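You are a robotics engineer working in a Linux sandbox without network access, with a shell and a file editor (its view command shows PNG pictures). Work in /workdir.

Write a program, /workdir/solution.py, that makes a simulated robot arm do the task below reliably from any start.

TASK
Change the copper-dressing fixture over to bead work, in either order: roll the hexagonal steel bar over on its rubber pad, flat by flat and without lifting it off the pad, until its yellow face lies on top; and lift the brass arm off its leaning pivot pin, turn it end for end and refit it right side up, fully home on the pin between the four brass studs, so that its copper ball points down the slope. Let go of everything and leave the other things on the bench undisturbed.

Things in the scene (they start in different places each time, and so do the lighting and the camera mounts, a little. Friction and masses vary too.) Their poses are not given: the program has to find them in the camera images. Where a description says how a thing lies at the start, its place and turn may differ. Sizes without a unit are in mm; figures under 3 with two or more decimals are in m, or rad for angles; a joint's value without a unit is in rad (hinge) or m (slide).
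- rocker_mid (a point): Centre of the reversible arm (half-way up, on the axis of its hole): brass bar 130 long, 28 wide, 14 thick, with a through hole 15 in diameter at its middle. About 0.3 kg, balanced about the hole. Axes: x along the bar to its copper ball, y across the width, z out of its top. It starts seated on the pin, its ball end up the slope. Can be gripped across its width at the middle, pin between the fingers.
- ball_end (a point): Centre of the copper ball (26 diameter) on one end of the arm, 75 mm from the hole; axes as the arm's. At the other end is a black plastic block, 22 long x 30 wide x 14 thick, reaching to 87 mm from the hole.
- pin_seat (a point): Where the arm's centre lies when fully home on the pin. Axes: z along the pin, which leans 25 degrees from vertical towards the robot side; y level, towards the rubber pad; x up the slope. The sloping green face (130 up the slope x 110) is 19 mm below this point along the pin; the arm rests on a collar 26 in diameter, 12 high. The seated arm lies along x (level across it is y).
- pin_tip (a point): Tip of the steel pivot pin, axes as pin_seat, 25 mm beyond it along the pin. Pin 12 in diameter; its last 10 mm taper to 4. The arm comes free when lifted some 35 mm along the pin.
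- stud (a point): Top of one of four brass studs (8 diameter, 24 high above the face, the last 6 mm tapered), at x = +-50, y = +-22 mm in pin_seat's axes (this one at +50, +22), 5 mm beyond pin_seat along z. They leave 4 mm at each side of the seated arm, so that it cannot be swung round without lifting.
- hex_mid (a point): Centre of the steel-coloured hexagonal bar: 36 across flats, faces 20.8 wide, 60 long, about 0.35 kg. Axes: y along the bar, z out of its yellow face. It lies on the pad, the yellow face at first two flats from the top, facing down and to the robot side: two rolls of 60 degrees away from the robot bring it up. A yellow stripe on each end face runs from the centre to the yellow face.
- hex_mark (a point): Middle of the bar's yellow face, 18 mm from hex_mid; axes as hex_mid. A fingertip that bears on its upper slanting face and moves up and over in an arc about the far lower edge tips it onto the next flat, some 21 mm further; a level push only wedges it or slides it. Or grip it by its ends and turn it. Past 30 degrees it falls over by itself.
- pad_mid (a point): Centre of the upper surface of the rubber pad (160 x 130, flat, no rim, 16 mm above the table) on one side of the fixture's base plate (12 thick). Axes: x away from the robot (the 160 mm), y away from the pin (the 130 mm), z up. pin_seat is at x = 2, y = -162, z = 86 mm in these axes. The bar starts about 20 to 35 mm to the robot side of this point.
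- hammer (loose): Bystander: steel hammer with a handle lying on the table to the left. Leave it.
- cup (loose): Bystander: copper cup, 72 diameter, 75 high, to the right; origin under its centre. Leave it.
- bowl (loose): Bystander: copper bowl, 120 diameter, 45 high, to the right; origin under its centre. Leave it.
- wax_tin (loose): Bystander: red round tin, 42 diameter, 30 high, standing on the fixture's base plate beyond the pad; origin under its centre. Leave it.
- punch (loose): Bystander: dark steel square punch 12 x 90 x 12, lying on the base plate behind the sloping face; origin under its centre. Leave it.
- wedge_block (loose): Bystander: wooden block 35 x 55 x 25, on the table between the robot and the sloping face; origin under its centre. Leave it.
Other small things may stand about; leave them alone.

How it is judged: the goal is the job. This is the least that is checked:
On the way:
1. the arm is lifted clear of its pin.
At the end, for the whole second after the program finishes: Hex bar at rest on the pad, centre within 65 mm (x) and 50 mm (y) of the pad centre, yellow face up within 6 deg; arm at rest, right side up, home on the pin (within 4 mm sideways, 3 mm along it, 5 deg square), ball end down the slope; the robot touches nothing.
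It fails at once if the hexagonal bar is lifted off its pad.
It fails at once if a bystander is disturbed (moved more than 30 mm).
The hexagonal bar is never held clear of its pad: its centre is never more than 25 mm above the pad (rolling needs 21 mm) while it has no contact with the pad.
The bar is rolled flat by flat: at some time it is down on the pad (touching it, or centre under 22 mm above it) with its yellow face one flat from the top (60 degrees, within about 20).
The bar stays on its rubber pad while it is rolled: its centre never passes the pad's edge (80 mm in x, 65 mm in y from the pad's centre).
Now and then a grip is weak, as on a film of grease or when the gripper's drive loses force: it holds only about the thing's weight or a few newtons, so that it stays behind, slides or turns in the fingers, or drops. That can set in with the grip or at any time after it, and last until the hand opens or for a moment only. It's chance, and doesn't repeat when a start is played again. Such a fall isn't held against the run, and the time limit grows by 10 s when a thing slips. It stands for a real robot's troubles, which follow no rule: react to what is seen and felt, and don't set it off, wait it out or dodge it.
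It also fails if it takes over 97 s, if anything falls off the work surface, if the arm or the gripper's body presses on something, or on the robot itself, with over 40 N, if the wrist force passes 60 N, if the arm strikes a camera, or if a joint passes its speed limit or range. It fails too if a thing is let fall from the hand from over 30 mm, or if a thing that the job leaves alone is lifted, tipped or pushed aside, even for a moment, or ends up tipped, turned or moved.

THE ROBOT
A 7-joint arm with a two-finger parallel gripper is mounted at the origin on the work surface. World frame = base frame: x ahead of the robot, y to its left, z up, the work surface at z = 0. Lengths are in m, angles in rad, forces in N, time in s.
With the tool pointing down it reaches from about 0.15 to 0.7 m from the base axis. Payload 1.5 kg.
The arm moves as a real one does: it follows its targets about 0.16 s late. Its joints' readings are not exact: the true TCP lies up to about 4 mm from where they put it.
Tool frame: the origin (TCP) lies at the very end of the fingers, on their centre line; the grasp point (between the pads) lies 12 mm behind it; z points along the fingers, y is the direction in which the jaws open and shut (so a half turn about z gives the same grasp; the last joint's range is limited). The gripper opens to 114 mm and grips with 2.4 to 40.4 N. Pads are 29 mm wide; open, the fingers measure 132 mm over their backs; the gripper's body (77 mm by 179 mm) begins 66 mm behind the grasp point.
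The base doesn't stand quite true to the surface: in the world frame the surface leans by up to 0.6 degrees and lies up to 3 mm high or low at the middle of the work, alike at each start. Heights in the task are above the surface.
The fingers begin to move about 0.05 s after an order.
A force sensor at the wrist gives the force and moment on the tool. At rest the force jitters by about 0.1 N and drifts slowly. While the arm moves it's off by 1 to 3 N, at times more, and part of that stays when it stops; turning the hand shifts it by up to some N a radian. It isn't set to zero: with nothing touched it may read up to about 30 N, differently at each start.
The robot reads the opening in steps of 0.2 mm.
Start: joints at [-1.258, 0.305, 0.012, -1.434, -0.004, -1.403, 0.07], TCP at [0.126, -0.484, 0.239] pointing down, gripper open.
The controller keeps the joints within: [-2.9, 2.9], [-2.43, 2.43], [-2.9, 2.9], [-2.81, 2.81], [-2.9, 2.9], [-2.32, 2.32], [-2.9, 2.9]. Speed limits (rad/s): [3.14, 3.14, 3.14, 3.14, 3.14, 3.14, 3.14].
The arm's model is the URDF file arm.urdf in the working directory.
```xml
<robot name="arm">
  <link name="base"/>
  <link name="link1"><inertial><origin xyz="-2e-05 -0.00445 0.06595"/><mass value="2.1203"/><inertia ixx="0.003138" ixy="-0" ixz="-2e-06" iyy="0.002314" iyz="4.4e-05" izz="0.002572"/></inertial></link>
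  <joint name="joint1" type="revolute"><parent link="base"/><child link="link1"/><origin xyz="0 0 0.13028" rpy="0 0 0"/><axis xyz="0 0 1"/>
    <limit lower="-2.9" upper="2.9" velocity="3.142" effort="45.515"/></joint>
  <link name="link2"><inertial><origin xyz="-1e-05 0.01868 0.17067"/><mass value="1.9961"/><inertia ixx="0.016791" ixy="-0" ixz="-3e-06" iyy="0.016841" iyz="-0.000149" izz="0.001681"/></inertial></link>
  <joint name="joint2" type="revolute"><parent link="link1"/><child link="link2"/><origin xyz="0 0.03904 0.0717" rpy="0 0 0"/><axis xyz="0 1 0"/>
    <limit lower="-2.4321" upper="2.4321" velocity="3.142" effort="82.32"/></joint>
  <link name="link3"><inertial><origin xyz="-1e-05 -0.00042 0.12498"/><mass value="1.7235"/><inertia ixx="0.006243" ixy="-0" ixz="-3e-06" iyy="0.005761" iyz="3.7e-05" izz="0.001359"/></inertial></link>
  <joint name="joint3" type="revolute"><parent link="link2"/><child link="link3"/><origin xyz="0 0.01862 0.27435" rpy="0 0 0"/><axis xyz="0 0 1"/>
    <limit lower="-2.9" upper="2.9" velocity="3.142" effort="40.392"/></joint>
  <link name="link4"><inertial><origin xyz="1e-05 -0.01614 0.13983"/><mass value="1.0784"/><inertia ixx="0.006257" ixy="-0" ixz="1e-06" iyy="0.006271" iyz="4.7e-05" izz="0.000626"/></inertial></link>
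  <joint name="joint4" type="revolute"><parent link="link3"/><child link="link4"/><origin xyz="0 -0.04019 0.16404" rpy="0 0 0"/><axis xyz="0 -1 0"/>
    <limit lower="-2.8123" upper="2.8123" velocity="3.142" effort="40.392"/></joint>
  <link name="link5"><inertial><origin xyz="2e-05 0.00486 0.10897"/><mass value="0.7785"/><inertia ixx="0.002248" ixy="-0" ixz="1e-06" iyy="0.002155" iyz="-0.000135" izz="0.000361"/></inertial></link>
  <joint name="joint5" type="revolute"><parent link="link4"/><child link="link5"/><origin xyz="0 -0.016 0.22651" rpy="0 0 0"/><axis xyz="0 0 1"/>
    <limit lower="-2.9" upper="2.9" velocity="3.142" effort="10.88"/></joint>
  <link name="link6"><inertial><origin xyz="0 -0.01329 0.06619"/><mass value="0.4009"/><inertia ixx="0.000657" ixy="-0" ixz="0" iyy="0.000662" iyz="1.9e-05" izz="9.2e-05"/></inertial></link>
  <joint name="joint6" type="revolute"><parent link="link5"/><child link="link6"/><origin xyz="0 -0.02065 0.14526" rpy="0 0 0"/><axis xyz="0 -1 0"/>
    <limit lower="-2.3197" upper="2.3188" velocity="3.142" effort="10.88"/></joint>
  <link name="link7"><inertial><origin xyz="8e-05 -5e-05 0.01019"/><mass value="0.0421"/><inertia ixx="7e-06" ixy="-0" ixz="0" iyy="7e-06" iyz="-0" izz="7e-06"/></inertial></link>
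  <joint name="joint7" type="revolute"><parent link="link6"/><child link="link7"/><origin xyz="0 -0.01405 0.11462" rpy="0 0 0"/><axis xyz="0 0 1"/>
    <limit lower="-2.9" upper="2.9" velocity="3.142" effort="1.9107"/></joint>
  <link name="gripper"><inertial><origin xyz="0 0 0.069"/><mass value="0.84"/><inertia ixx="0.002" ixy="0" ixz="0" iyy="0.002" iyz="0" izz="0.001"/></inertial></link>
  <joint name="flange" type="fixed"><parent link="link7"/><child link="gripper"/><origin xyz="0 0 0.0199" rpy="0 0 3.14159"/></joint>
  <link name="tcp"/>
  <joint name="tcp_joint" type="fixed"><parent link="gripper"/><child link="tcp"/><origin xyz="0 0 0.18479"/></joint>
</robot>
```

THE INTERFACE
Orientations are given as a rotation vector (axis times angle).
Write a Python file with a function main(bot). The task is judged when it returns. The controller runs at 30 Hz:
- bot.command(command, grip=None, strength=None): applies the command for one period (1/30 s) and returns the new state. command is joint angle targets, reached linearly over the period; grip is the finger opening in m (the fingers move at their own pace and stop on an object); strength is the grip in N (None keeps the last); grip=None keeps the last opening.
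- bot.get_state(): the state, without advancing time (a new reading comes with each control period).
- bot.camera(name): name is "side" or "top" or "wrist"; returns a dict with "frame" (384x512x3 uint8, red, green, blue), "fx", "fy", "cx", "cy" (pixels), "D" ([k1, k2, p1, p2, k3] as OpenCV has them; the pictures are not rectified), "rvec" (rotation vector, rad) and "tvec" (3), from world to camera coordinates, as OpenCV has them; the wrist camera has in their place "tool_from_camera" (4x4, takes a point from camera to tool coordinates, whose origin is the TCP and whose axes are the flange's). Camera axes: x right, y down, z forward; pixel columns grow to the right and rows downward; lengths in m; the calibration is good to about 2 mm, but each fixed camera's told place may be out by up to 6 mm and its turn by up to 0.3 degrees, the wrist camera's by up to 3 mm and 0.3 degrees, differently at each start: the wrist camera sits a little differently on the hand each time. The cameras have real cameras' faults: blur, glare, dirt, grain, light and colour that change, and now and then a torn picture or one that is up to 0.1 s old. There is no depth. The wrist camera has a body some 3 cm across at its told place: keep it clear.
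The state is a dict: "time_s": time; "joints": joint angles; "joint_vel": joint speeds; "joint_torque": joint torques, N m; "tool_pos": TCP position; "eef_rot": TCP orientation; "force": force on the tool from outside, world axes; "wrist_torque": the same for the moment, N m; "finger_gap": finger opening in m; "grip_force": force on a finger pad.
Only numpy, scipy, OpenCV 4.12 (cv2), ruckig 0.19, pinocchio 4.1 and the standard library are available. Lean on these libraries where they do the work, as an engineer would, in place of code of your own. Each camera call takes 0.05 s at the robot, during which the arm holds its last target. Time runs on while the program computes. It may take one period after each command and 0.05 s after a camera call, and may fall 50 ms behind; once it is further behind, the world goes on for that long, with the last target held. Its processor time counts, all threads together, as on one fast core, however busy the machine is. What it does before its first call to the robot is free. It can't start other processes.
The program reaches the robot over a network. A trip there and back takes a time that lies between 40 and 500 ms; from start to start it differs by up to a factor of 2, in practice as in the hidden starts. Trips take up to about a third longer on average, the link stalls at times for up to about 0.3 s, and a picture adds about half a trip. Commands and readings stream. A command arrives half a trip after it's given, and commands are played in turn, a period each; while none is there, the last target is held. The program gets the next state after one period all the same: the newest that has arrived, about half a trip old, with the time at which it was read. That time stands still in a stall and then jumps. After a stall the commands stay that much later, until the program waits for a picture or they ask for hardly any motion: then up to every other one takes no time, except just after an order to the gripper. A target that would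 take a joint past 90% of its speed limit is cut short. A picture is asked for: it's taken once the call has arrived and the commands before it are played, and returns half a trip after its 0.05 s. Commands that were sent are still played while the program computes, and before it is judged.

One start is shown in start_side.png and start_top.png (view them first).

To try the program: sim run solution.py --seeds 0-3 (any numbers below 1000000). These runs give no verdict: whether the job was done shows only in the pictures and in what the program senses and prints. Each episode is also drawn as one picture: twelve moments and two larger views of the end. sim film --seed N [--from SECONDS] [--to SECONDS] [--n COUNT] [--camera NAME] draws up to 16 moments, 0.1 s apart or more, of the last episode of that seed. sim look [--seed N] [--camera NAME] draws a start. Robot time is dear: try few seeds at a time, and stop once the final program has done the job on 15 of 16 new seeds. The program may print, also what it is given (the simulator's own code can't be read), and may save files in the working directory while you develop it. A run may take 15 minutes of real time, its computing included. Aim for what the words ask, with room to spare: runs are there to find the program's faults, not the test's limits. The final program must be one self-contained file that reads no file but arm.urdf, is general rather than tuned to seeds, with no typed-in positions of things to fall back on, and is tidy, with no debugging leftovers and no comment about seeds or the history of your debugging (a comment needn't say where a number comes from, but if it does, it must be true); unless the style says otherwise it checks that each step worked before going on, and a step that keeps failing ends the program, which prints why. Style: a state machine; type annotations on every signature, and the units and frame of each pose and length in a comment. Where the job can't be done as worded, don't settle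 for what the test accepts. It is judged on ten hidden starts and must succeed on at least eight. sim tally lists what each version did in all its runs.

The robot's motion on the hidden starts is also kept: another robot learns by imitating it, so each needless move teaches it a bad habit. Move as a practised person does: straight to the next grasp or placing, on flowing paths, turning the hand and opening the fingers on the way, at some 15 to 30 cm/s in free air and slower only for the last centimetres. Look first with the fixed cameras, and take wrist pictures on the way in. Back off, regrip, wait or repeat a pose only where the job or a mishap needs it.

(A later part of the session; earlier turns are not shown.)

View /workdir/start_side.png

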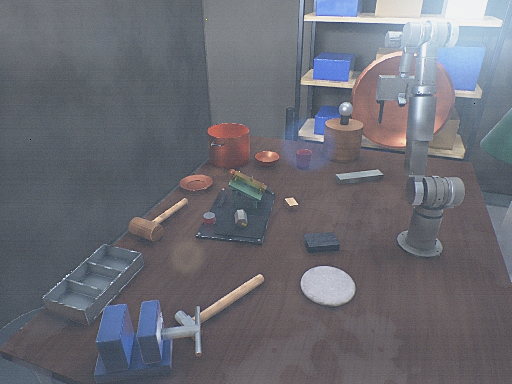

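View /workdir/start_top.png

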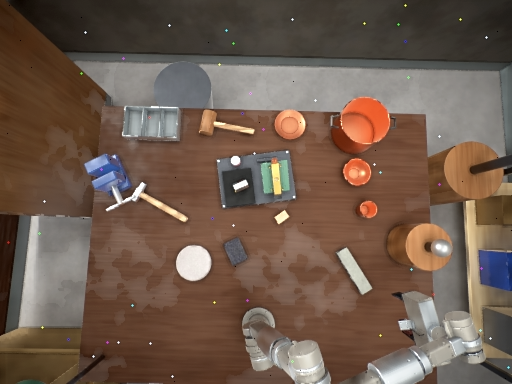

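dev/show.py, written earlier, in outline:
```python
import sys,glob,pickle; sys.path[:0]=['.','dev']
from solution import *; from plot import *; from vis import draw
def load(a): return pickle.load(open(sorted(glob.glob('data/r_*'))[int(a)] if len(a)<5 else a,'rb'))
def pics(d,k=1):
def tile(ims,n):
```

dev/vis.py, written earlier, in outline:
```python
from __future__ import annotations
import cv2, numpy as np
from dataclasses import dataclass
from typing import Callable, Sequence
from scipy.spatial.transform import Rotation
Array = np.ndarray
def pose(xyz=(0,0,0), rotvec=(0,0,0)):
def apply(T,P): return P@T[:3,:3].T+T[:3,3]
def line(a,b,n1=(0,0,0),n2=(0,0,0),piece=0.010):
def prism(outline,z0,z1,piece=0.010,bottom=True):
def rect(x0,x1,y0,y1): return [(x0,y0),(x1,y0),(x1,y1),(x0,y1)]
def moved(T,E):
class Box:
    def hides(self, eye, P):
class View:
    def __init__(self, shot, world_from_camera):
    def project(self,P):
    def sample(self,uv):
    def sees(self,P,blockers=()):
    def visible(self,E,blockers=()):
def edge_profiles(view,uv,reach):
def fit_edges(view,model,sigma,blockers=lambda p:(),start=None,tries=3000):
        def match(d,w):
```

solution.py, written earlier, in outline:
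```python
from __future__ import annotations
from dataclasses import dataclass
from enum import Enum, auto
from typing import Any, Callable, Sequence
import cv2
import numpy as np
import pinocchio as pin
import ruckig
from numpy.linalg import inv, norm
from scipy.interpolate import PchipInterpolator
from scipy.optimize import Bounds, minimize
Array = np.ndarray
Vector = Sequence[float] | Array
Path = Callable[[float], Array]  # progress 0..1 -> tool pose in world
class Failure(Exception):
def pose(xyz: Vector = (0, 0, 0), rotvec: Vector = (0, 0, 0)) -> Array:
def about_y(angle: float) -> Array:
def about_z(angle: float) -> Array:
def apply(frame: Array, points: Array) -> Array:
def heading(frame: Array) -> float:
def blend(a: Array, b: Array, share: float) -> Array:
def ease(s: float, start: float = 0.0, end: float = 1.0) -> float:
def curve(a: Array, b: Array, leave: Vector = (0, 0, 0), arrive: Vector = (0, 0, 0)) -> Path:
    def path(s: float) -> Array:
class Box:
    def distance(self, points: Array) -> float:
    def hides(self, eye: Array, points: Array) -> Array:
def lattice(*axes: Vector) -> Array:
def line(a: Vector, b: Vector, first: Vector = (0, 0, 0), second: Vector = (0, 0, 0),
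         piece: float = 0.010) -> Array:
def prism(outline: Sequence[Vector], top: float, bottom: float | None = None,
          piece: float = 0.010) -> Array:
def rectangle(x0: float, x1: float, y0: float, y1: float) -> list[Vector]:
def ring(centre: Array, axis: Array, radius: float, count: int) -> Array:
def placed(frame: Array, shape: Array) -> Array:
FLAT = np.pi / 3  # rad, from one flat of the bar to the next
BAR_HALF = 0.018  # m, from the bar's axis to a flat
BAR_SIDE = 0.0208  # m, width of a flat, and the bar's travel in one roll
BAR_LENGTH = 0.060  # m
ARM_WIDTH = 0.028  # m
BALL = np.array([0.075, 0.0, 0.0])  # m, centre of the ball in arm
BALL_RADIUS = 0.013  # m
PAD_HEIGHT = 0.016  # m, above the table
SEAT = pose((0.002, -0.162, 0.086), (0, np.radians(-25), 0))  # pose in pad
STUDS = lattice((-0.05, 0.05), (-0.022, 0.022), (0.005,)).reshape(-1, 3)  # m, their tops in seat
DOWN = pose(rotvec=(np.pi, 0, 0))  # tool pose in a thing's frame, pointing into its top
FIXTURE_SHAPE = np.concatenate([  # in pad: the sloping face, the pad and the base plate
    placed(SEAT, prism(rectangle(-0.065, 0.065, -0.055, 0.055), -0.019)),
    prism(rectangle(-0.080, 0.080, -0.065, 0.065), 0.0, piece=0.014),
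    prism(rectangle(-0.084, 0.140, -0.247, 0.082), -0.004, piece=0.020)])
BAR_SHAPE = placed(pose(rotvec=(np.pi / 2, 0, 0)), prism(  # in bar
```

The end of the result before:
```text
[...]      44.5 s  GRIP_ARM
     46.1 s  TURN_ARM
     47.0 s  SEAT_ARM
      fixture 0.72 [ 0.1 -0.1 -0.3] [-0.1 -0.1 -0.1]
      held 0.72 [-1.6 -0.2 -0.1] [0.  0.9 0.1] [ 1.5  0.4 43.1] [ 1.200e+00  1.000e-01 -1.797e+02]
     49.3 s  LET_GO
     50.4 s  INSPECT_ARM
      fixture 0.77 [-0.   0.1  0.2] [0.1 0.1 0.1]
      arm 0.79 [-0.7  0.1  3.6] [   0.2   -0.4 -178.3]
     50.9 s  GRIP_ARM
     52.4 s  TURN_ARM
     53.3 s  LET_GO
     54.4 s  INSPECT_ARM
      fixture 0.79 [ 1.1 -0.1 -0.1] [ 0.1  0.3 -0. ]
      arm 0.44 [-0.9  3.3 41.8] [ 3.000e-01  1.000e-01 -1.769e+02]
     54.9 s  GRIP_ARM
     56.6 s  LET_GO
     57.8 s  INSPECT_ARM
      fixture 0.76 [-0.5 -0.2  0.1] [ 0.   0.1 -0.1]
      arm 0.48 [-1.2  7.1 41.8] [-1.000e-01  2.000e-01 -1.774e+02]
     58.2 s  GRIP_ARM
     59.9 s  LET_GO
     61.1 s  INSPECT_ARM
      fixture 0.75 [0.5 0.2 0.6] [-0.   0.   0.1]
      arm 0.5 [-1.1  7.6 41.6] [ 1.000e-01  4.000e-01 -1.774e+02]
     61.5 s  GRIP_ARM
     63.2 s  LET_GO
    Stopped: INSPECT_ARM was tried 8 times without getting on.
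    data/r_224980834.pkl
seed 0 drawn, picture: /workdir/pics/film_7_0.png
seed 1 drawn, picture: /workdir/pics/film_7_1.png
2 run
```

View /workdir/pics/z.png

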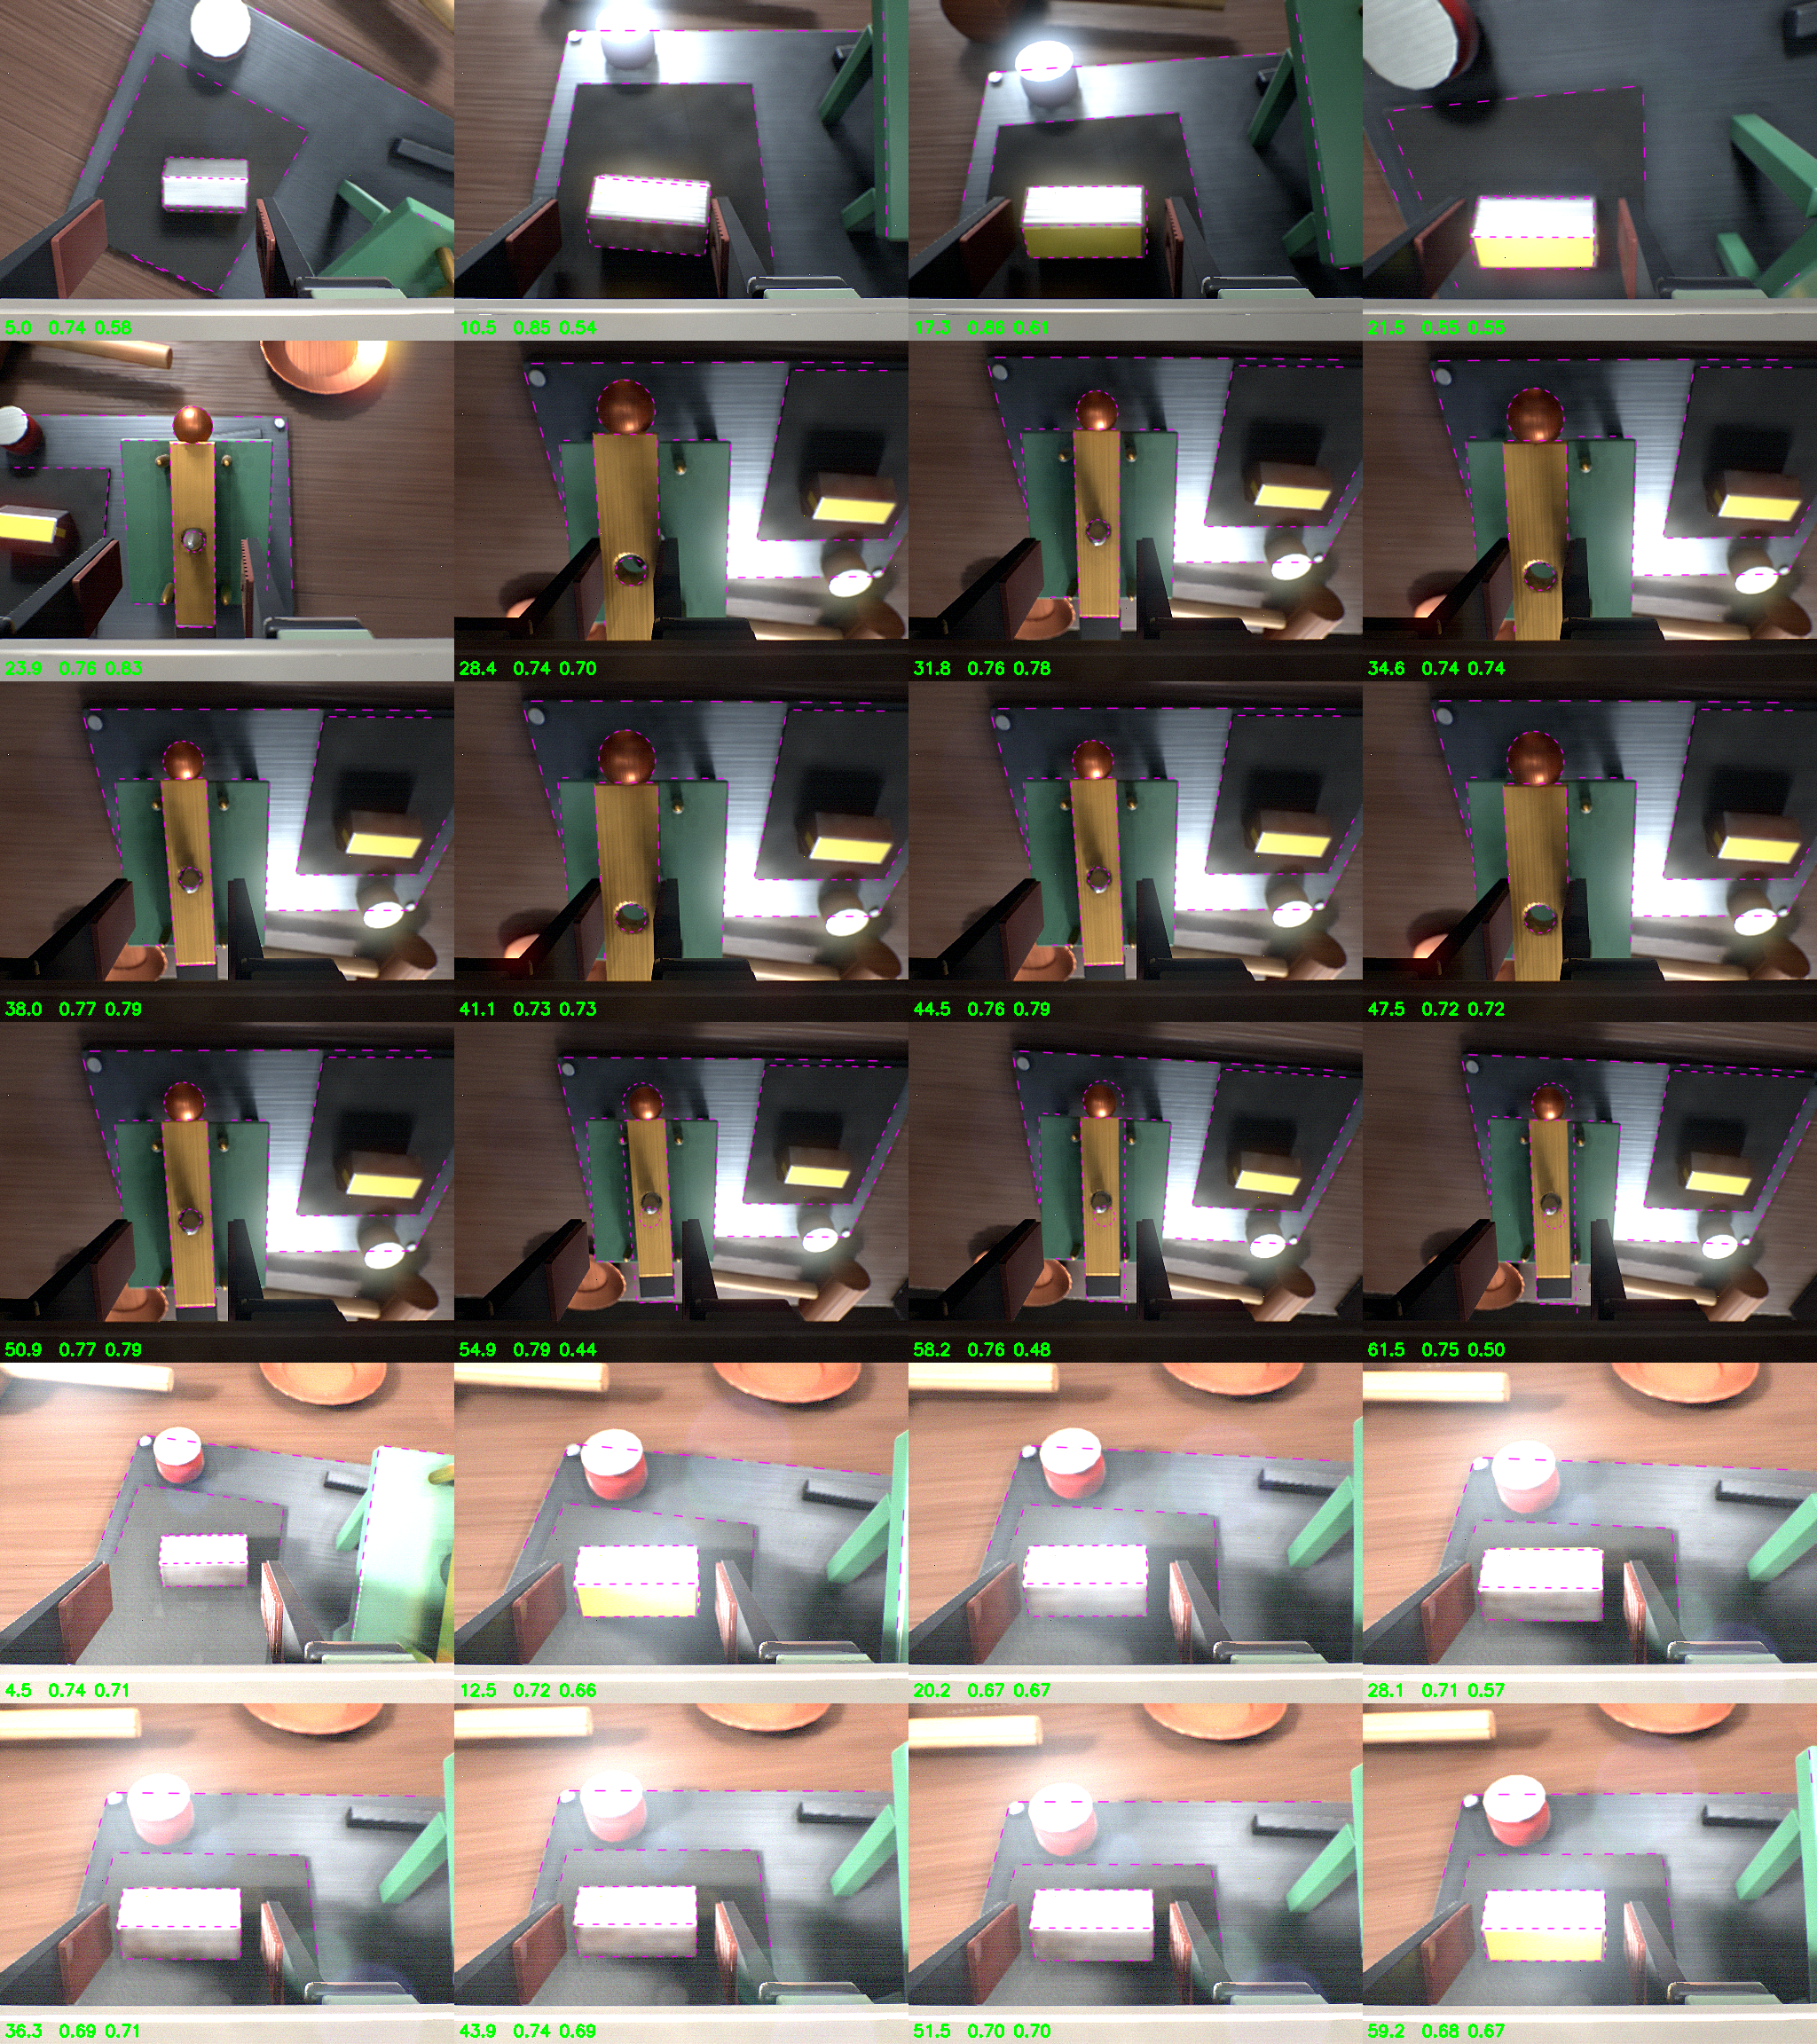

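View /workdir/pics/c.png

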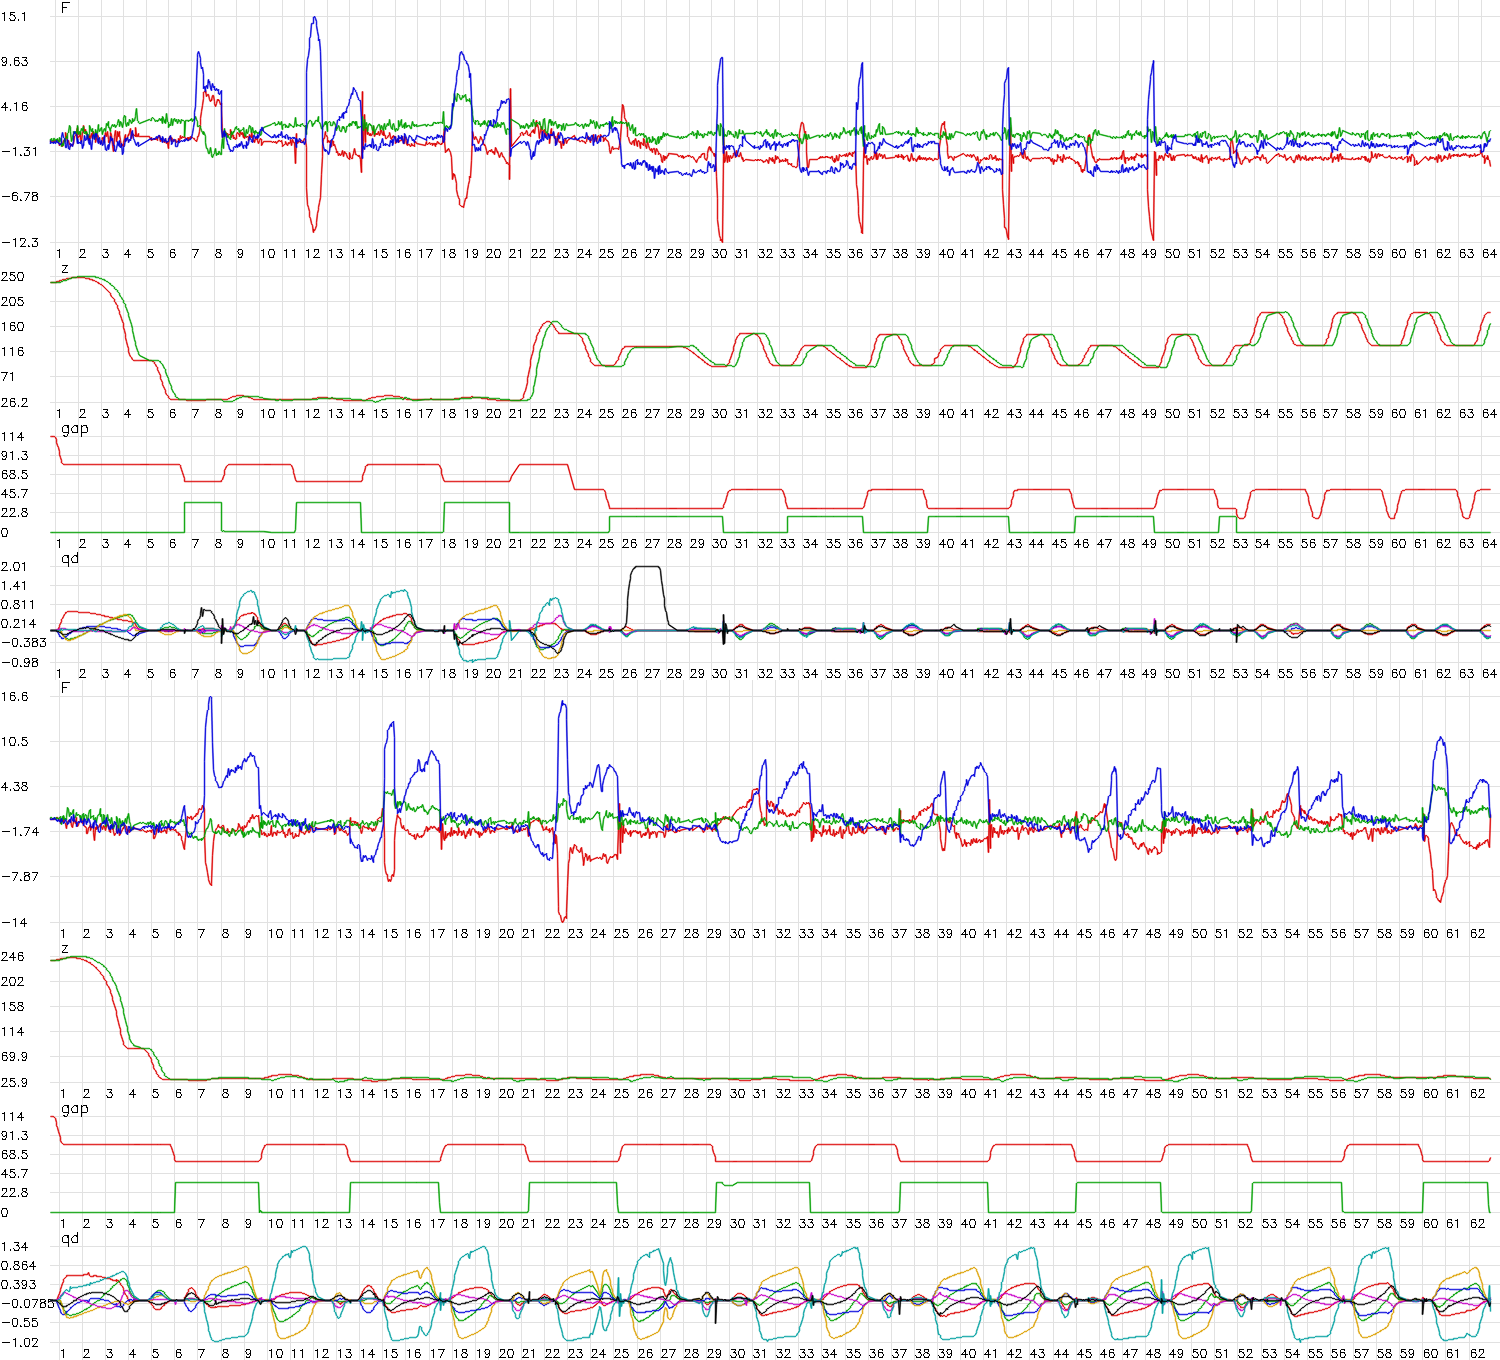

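```bash
cd /workdir; cat > dev/ident.py <<'E'
from show import *
from scipy.interpolate import CubicSpline
from scipy.optimize import least_squares
np.set_printoptions(suppress=True,linewidth=200,precision=4)
ims=[]
for a,t0,t1 in (('-1',9.6,12.2),('-1',17.4,20),('-2',14.5,17.1),('-2',21.5,23.7),('-2',0.7,4.8),('-1',0.7,4.3)):
    L=[l for l in load(a)['log'] if t0<l[2]['time_s']<t1]
    t=np.array([l[2]['time_s'] for l in L]); U=np.array([l[0] for l in L]); Q=np.array([l[2]['joints'] for l in L])
    tu=np.arange(len(t))/30; tu+=np.median(t-tu); print('jitter',(t-tu).std().round(3),end=' ')
    tu=np.r_[tu[0]-np.arange(30,0,-1)/30,tu]; U=np.r_[np.tile(U[0],(30,1)),U]
    from scipy.ndimage import gaussian_filter1d
    res=[]
    for j in range(7):
        def f(p):
            u=CubicSpline(tu,gaussian_filter1d(U[:,j],1.5,mode='nearest')); return u(t-p[0])+p[1]*u(t-p[0],2)-Q[:,j]
        r=least_squares(f,[.3,0]); res.append((*r.x,r.fun.std()))
    res=np.array(res); print(a,t0,'\n lag',res[:,0],'\n acc',res[:,1],'\n rms',res[:,2],'\n rng',np.ptp(U,axis=0))
    d=np.median(res[[1,3,5],0]); u=CubicSpline(tu,U)(t-d)
    ims.append(plot(t,[1e3*(K.forward(q)-K.forward(x))[:3,3] for q,x in zip(Q,u)],'err',w=750,h=200)); ims.append(plot(t,(Q-u)*1e3,'jerr',w=750,h=200))
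cv2.imwrite('pics/c.png',tile(ims,2))
d=load('-2'); P=pics(d,4); cv2.imwrite('pics/z.png',np.hstack([P[6][250:1350,450:1350],P[8][150:1250,500:1400]]))
E
python dev/ident.py
```

View /workdir/pics/z.png

View /workdir/pics/c.png

```text
jitter 0.005 -1 9.6 
 lag [0.3258 0.3181 0.3211 0.3077 0.3103 0.3106 0.3137] 
 acc [0.0034 0.0021 0.0035 0.0031 0.003  0.0054 0.0026] 
 rms [0.002  0.0023 0.0014 0.0027 0.0014 0.005  0.0025] 
 rng [0.2595 0.5231 0.2517 1.3502 0.1083 1.9644 0.0486]
jitter 0.005 -1 17.4 
 lag [0.3012 0.3117 0.3055 0.2998 0.2934 0.3016 0.2996] 
 acc [0.001  0.0025 0.0042 0.003  0.0022 0.0054 0.0026] 
 rms [0.0016 0.0025 0.002  0.0024 0.0012 0.0056 0.0017] 
 rng [0.4348 0.4772 0.4232 1.3018 0.1357 1.9269 0.1058]
jitter 0.005 -2 14.5 
 lag [0.3393 0.3544 0.3439 0.3423 0.338  0.3436 0.3359] 
 acc [0.0004 0.0029 0.0041 0.003  0.0017 0.0053 0.0023] 
 rms [0.0011 0.0021 0.002  0.0021 0.0006 0.0051 0.0014] 
 rng [0.7056 0.3889 0.7013 1.2283 0.1416 1.8398 0.3013]
jitter 0.005 -2 21.5 
 lag [0.3253 0.3318 0.3304 0.3381 0.3276 0.3382 0.3235] 
 acc [0.0032 0.0005 0.0025 0.0031 0.0029 0.0047 0.0015] 
 rms [0.0008 0.0023 0.0011 0.0025 0.0006 0.0037 0.0013] 
 rng [0.2163 0.5573 0.6254 0.8832 0.4229 0.9495 0.6515]
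jitter 0.005 -2 0.7 
 lag [0.335  0.351  0.3435 0.3408 0.3528 0.3277 0.3337] 
 acc [0.0026 0.0018 0.0032 0.0034 0.0039 0.0022 0.0023] 
 rms [0.002  0.0021 0.0014 0.002  0.0007 0.0023 0.0009] 
 rng [1.5399 0.6596 0.1832 0.5912 0.0688 0.1129 0.2944]
jitter 0.004 -1 0.7 
 lag [0.2958 0.3049 0.3017 0.3161 0.2986 0.313  0.2987] 
 acc [0.0003 0.0018 0.0026 0.0033 0.0029 0.0052 0.0027] 
 rms [0.0028 0.0015 0.005  0.0031 0.0015 0.0018 0.0018] 
 rng [1.5633 0.4655 0.2479 0.6304 0.2075 1.4026 0.2589]
```

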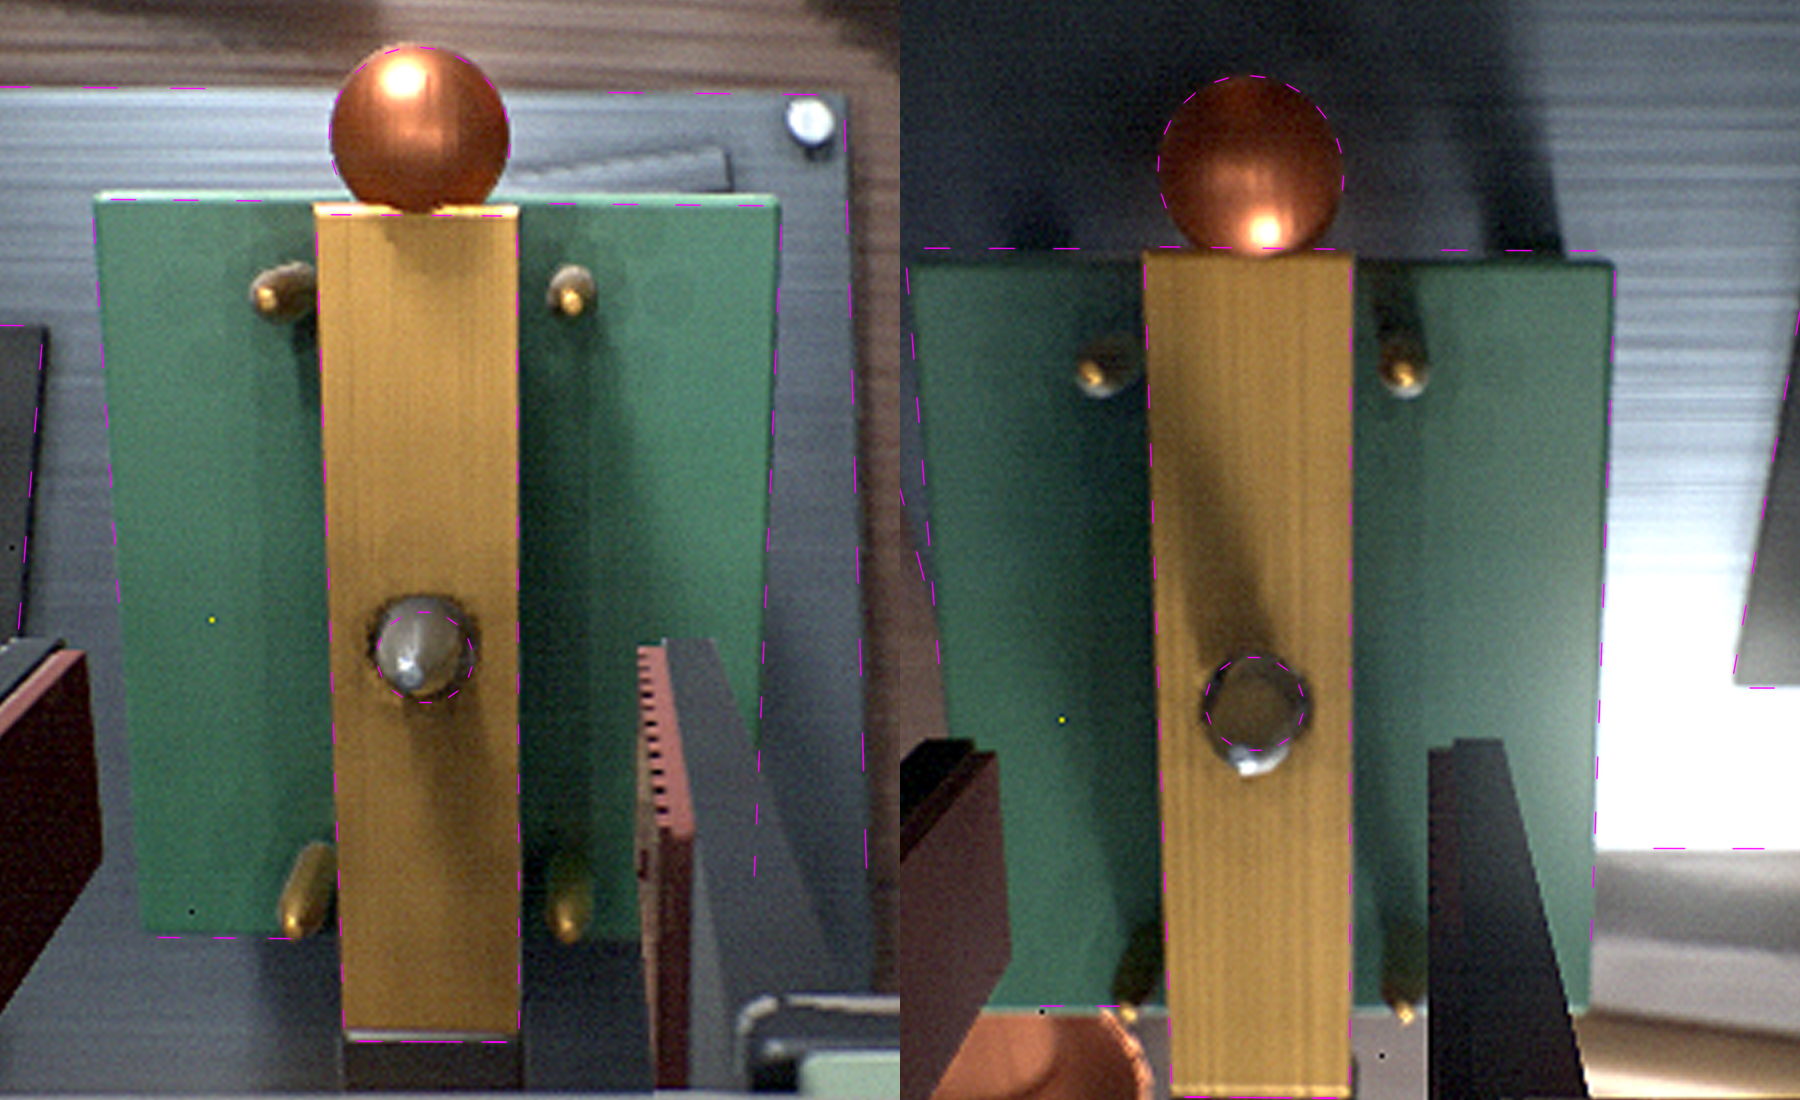

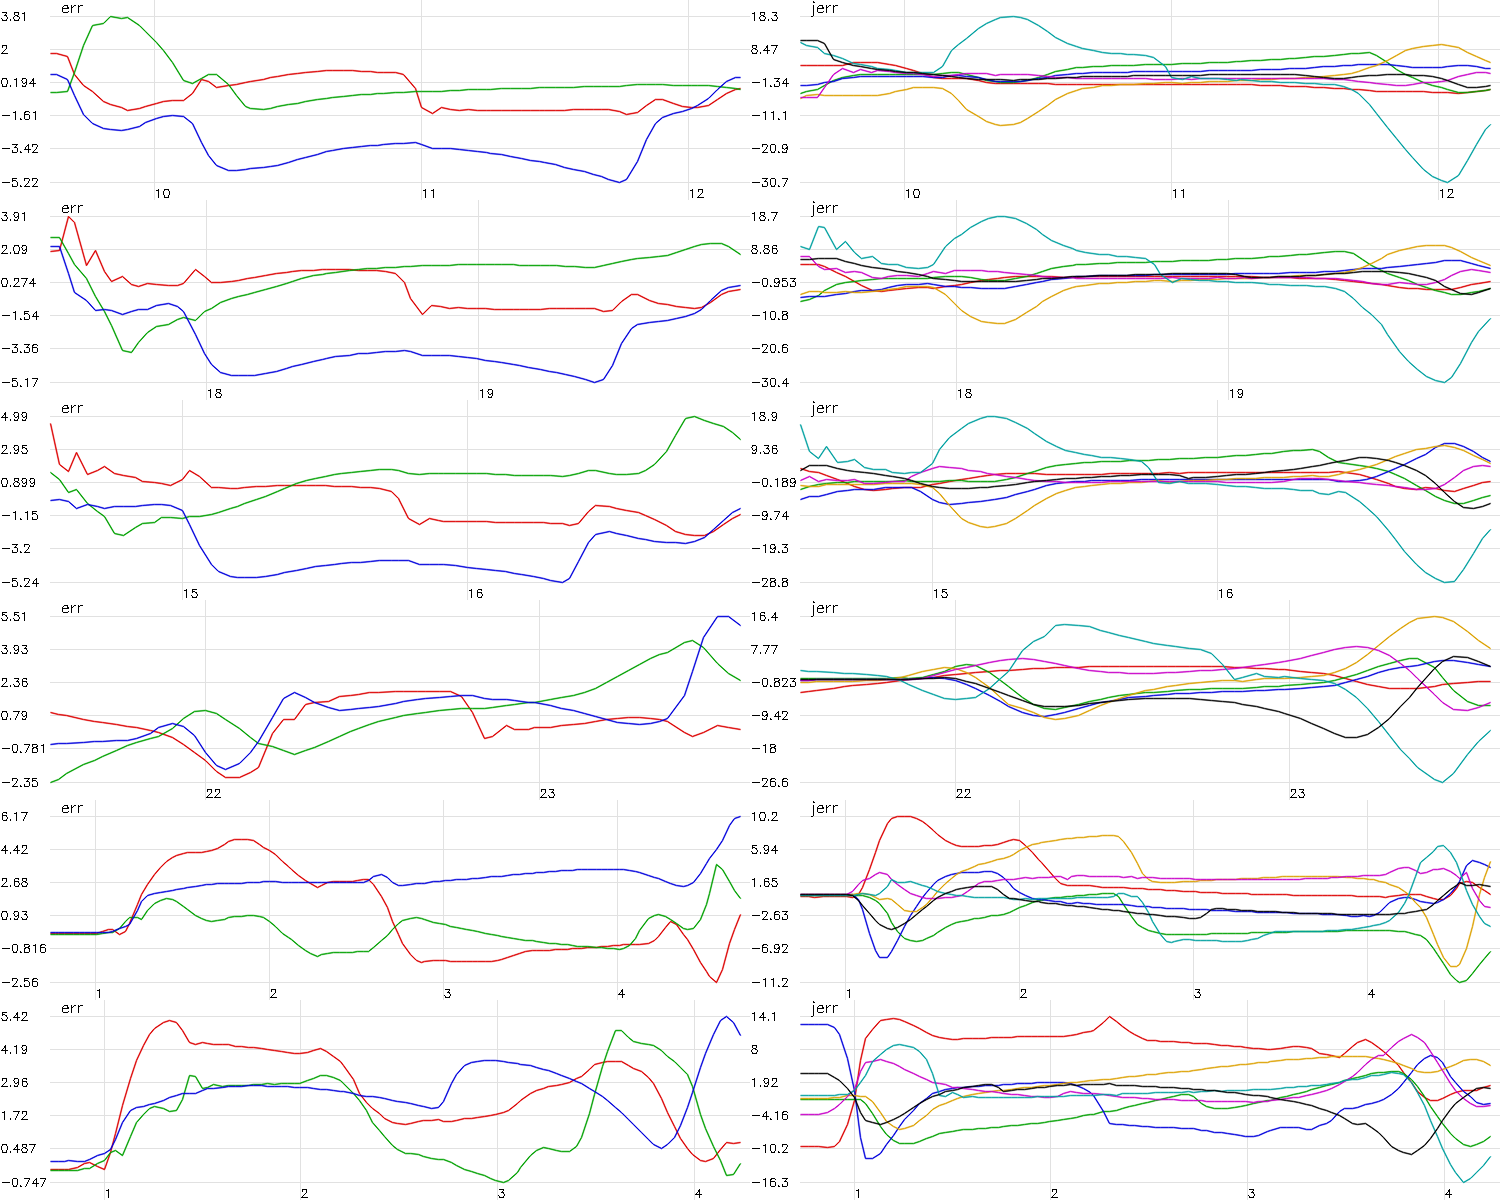

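```bash
cd /workdir; cat > dev/ident2.py <<'E'
from show import *
from scipy.interpolate import CubicSpline
from scipy.ndimage import gaussian_filter1d
np.set_printoptions(suppress=True,linewidth=200,precision=4)
for a,segs in (('-1',((9.8,12.2),(17.6,20),(33.6,35.9),(41.3,43.6),(.7,4.3),(4.6,5.9))),('-2',((8.5,10.1),(14.7,17.1),(21.6,23.7),(.7,4.8),(5.1,6.3),(24,25.2),(30.5,31.6),(31.9,33),(54.9,57.9)))):
  X=[[] for j in range(7)];Y=[[] for j in range(7)]
  for k,(t0,t1) in enumerate(segs):
    L=[l for l in load(a)['log'] if t0-.3<l[2]['time_s']<t1]
    t=np.array([l[2]['time_s'] for l in L]); U=np.array([l[0] for l in L]); Q=np.array([l[2]['joints'] for l in L])
    tu=np.arange(len(t))/30; tu+=np.median(t-tu)
    if (t-tu).std()>.012: continue
    tu=np.r_[tu[0]-np.arange(30,0,-1)/30,tu]; U=np.r_[np.tile(U[0],(30,1)),U]; u=CubicSpline(tu,gaussian_filter1d(U,1.5,axis=0,mode='nearest'))
    m=t>t0; t=t[m]-.32; Q=Q[m]; G=np.array([pin.computeGeneralizedGravity(K.model,K.data,q).copy() for q in Q])
    for j in range(7):
        S=np.zeros((len(t),7,len(segs))); F=np.zeros((len(t),7,4))
        F[:,j]=np.c_[u(t,1)[:,j],u(t,2)[:,j],np.tanh(u(t,1)[:,j]/.02),np.sign(G[:,j])]
        X[j].append(np.c_[F.reshape(len(t),-1),np.outer(u(t,1)[:,j],np.eye(len(segs))[k])]); Y[j].append(Q[:,j]-u(t)[:,j])
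  X=np.vstack(sum(X,[]));Y=np.concatenate(sum(Y,[])); w=np.linalg.solve(X.T@X+1e-3*np.eye(X.shape[1]),X.T@Y); print(w[:28].reshape(7,4)*1e3,w[28:],(X@w-Y).std(),Y.std())
E
python dev/ident2.py
cat > dev/geo.py <<'E'
from show import *
import solution as S
np.set_printoptions(suppress=True,linewidth=200,precision=1)
items=[]
for f in sorted(glob.glob('data/g1*')):
    d=pickle.load(open(f,'rb')); c=d['pics'][0]; told=c['tool_from_camera']
    mount=told@inv(fit_shape(View(c,np.eye(4)),placed(inv(told),finger_shape(c['state']['finger_gap'])),np.eye(4),(.0017,)*3+(.003,)*3).pose)
    pad=find_fixture(View(d['top'],inv(pose(d['top']['tvec'],d['top']['rvec'])))).pose
    for i in (1,4,5,6):
        c=d['pics'][i]; T=K.forward(c['state']['joints']); v=View(c,T@mount,[Box(T,(-.1,-.2,-.2),(.008,.2,-.078)),*finger_boxes(T,.09)])
        ft=refit_fixture(v,pad,pad@SEAT,.008,.025); items.append((v,ft.pose,np.eye(4),i,ft.quality))
d=load('-2')
for i,A in ((6,np.eye(4)),(8,REVERSED),(10,REVERSED)):
    f=[f for f in d['fits'] if f[0]==i][0]; items.append((View(d['pics'][i],inv(f[1]),[Box(*b) for b in f[2]]),f[7]@pose((0,.1,-.04)),A,i,f[8]))
face=prism(rectangle(-.065,.065,-.055,.055),-.019,piece=.007)
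for v,pad,A,i,q in items:
    seat=pad@SEAT; bl=arm_boxes(seat@A); sp=(.003,.003,.005,.003,.003,.01); o=lambda f:(inv(seat)@f.pose)[:3,3]*1e3
    a=fit_shape(v,face,seat,sp,bl); b=fit_shape(v,arm_shape(v,seat@A),seat@A,sp); c=fit_shape(v,prism(rectangle(-0.065, 0.065, -0.014, 0.014), 0.007, piece=0.008),seat@A,sp)
    print(i,'%.2f'%q,'seat',seat[:3,3]*1e3,'face',o(a),'arm',o(b),'brass',o(c))
E
python dev/geo.py
```

```text
[[14.1019  1.3208 -2.7247 -0.0744]
 [ 1.2779  2.488  -1.7604 -0.063 ]
 [14.4268  4.0294 -2.6433 -0.6035]
 [12.992   3.2599 -5.5051 -0.1899]
 [14.2379  3.1396 -1.0632 -0.8531]
 [ 7.7534  4.6257 -3.2063 -2.9269]
 [16.6456  3.3916 -0.9992  0.7561]] [ 0.0055  0.0142 -0.003   0.0137  0.0139  0.037 ] 0.0019220750149151733 0.007224103638846962
[[ -1.6838   1.8051  -1.3413   0.0694]
 [-10.4051   1.3799  -1.6773   0.7209]
 [ -3.4043   2.7019  -2.1361   0.0971]
 [ -5.2806   3.0964  -2.0118   0.8052]
 [  2.6351   2.5591  -1.5245  -0.6207]
 [ -8.9557   4.0929  -0.3242  -1.3591]
 [  3.6644   2.2397  -1.608    0.0061]] [-0.0088 -0.0136 -0.0055 -0.0103  0.0102  0.0111 -0.0087  0.0067 -0.0044] 0.00200533850525391 0.0064381304285439185
1 0.81 seat [628.7 -71.   98.9] face [0.2 0.2 0.1] arm [0.1 0.5 3.6] brass [0.7 0.6 4.3]
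4 0.80 seat [629.8 -71.7  99.7] face [0.4 0.5 0.8] arm [-0.5  0.4  2.5] brass [-0.1  0.6  3.1]
5 0.77 seat [629.1 -71.1  99.1] face [ 0.1  0.1 -0.1] arm [-1.9 -0.2  2. ] brass [-1.6 -0.2  2.6]
6 0.79 seat [629.1 -70.1  99.3] face [-0.   0.2  0.4] arm [-1.6 -0.1  1.8] brass [-1.7 -0.2  1.8]
1 0.77 seat [ 594.6 -142.    99.1] face [0.3 0.1 0.2] arm [-0.7 -0.4  2.2] brass [-0.1 -0.3  3. ]
4 0.71 seat [ 594.9 -145.4   98.1] face [-0.2 -0.4 -0.6] arm [-0.   2.5  4.5] brass [0.5 2.8 5.1]
5 0.84 seat [ 594.7 -142.8   99.2] face [ 0.2  0.  -0.2] arm [-1.5 -0.2  2.9] brass [ 1.2 -0.5  7. ]
6 0.80 seat [ 594.7 -142.3   99.4] face [-0.   0.1  0.2] arm [-1.9 -0.1  2.6] brass [-1.9 -0.1  3. ]
1 0.69 seat [643.6 -68.8  99.3] face [ 0.1  0.1 -0.1] arm [-0.2  0.6  3.2] brass [0.5 0.7 4. ]
4 0.61 seat [644.7 -70.4  99.8] face [1.1 1.4 2.1] arm [-0.5  0.6  3. ] brass [-0.1  0.8  3.5]
5 0.56 seat [643.9 -69.7  99.3] face [ 0.1  0.1 -0.2] arm [-1.7 -0.1  2.5] brass [-1.7 -0.1  2.5]
6 0.62 seat [644.2 -68.7  98.5] face [0.1 0.1 0. ] arm [-1.7  0.2  2.8] brass [-1.7  0.2  2.8]
1 0.73 seat [639.8  -6.4  97.1] face [-0.4  0.3 -0.4] arm [2.7 2.1 7.9] brass [4.2 2.1 7.7]
4 0.77 seat [641.4  -7.5  98.1] face [6.2 3.  4.8] arm [1.4 1.5 4.2] brass [1.9 1.6 4.6]
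5 0.78 seat [640.4  -6.6  97.1] face [-0.2  0.3 -1.6] arm [-0.9  0.4  4.3] brass [0.4 0.3 6. ]
6 0.83 seat [641.3  -6.   97.2] face [2.  0.7 0.7] arm [-0.3  0.6  2.2] brass [-0.3  0.7  2.7]
6 0.76 seat [640.   -7.   96.2] face [-0.2  0.7 -2.5] arm [ 0.1 -0.2  5.8] brass [-0.9 -0.   4.5]
8 0.76 seat [639.2  -6.2  98.3] face [ 3.1  0.4 -1.9] arm [-0.5  0.7  3.4] brass [0.2 0.6 2.7]
10 0.77 seat [639.7  -6.1  98.1] face [ 2.7  0.3 -1.5] arm [-0.8  0.1  3.9] brass [-1.1  0.2  4.5]
```

```bash
cd /workdir; cat >> dev/geo.py <<'E'
print()
import vis
R=[]
for v,pad,A,i,q in items:
    seat=pad@SEAT
    def m(p):
        T=seat@pose((p[0]-.0015,p[1],0),(0,0,p[2]))@A
        ball=ring(BALL+[p[6],0,0],apply(inv(T),v.eye)-BALL,BALL_RADIUS+p[7],16); ball=np.concatenate([ball[:0],ball[B]])
        return placed(T,np.concatenate([prism(rectangle(-.065+p[3],.065+p[4],-.014-p[5],.014+p[5]),.007,piece=.008),ball]))
    T=seat@A; B=ring(BALL,apply(inv(T),v.eye)-BALL,BALL_RADIUS,16)[:,:2,0].min(1)>.067
    v.visible=v.shows; v.sample=v.colours
    try: p,qq=vis.fit_edges(v,m,[1e-6,.002,.02,.0015,.0015,.0005,.0015,.0005],tries=0); R.append(p*1e3); print(i,p*1e3)
    except Exception as e: print(e)
np.set_printoptions(precision=2); print(np.median(R,0))
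E
python dev/geo.py | tail -21
```

```text

1 [-0.  -0.  -0.5 -1.  -0.1  0.4 -0.2  0.2]
4 [-0.  -0.6 -0.6 -1.6 -0.1  0.3 -0.   0.1]
5 [-0.   0.   1.3 -1.3 -0.4  0.4 -0.5  0.1]
6 [ 0.  -0.7 -0.2 -0.4  0.4  0.3  1.  -0.1]
1 [-0.  -0.9  3.1 -1.  -0.3  0.2 -0.5  0.1]
4 [-0.   0.6  0.5 -2.6 -0.4  0.6 -0.2  0.1]
5 [-0.   0.1  1.7 -1.5 -0.2  0.6 -0.2  0.2]
6 [ 0.  -1.  -0.1 -0.6  0.6  0.6  1.1 -0.1]
1 [-0.   0.  -0.8 -0.9 -0.3  0.4 -0.3  0.2]
4 [-0.  -0.6  0.8 -1.8 -0.4  0.3 -0.3  0.1]
5 [-0.   0.1  1.1 -1.5 -0.5  0.3  0.1  0.1]
6 [ 0.  -0.7  0.2 -0.6  0.9  0.3  1.3  0. ]
1 [ 0.   0.6  0.1 -0.   1.6  0.7  1.2  0. ]
4 [ 0.  -0.3  6.2 -1.   1.5  0.4  1.5  0. ]
5 [0.  0.7 3.1 0.  0.2 0.4 1.3 0.1]
6 [ 0.  -0.1  1.8  1.   2.2  0.4  2.1  0. ]
6 [0.  0.4 3.3 0.1 0.2 0.4 1.5 0.1]
8 [ 0.   0.3 -9.3 -0.5 -0.9  0.5 -0.8 -0. ]
10 [ 0.  -0.4 39.5 -0.5 -1.   0.5 -0.5 -0. ]
[ 0.   -0.03  0.76 -0.95 -0.15  0.39 -0.03  0.06]
```

```bash
cd /workdir; sed -i '/^face=prism/,$d' dev/geo.py; cat >> dev/geo.py <<'E'
import vis
def stretch(E,r,d):
    P=E.copy(); P[:,:2,0]+=np.interp(E[:,:2,0],r[:2],d[:2]); P[:,:2,1]+=np.interp(E[:,:2,1],r[2:],d[2:]); return P
r1,r2,r3=(-.065,.065,-.055,.055),(-.08,.08,-.065,.065),(-.084,.14,-.247,.082)
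E1,E2,E3=prism(rectangle(*r1),-.019),prism(rectangle(*r2),0,piece=.014),prism(rectangle(*r3),-.004,piece=.02)
k=np.zeros(12); k[:8]=np.tile([.0006,-.0006],4)
for it in range(6):
  R=[];Z=[]
  for v,pad,A,i,q in items[:17]:
    seat=pad@SEAT; AS=placed(pose((-.0015,0,0))@A,arm_shape(v,seat@A)); v.visible=v.shows; v.sample=v.colours
    def m(p):
        T=seat@pose(p[:3],p[3:6]); d=k+p[6:]
        return np.concatenate([placed(T,AS),placed(T,stretch(E1,r1,d[:4])),placed(T@inv(SEAT),np.concatenate([stretch(E2,r2,d[4:8]),stretch(E3,r3,d[8:])]))])
    p0=np.zeros(18); p0[:3]=.0025*apply(inv(seat),v.eye)/.25
    p,qq=vis.fit_edges(v,m,[.003]*3+[.006]*3+[.001]*12,lambda p:[Box(seat@A,(-.088,-.015,-.007),(.088,.015,.005)),Box(seat,(-.065,-.055,-.029),(.065,.055,-.021))],start=p0,tries=0); R.append(p[6:]); Z.append((seat@pose(p[:3]))[:3,3])
  k+=np.mean(R,0); np.set_printoptions(precision=2); print(k*1e3,'sd',np.std(np.reshape(Z[:16],(4,4,3)),1).mean(0)*1e3,np.mean(Z,0)[2])
E
python dev/geo.py
```

```text
[ 1.   -0.3   0.88 -0.09  0.08 -0.19 -0.4  -0.66  0.33 -0.46  0.53 -0.32] sd [0.68 0.53 0.57] 0.10076699880285422
[ 1.16 -0.26  0.97 -0.08 -0.26 -0.14 -0.74 -0.8   0.59 -0.62  0.74 -0.57] sd [0.7  0.52 0.6 ] 0.10097872852031028
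[ 1.3  -0.23  1.01 -0.14 -0.53  0.01 -0.87 -0.96  0.81 -0.76  0.84 -0.79] sd [0.79 0.53 0.56] 0.10122206045252802
[ 1.36 -0.24  1.02 -0.17 -0.74  0.04 -0.93 -1.1   0.92 -0.79  0.87 -0.99] sd [0.79 0.53 0.58] 0.10132240130483133
[ 1.38 -0.24  1.01 -0.2  -0.87  0.03 -0.98 -1.23  0.97 -0.82  0.86 -1.12] sd [0.8  0.53 0.6 ] 0.10138352410345752
[ 1.39 -0.25  1.01 -0.21 -0.96  0.02 -1.02 -1.34  0.99 -0.85  0.84 -1.23] sd [0.81 0.53 0.61] 0.10141857641744767
```

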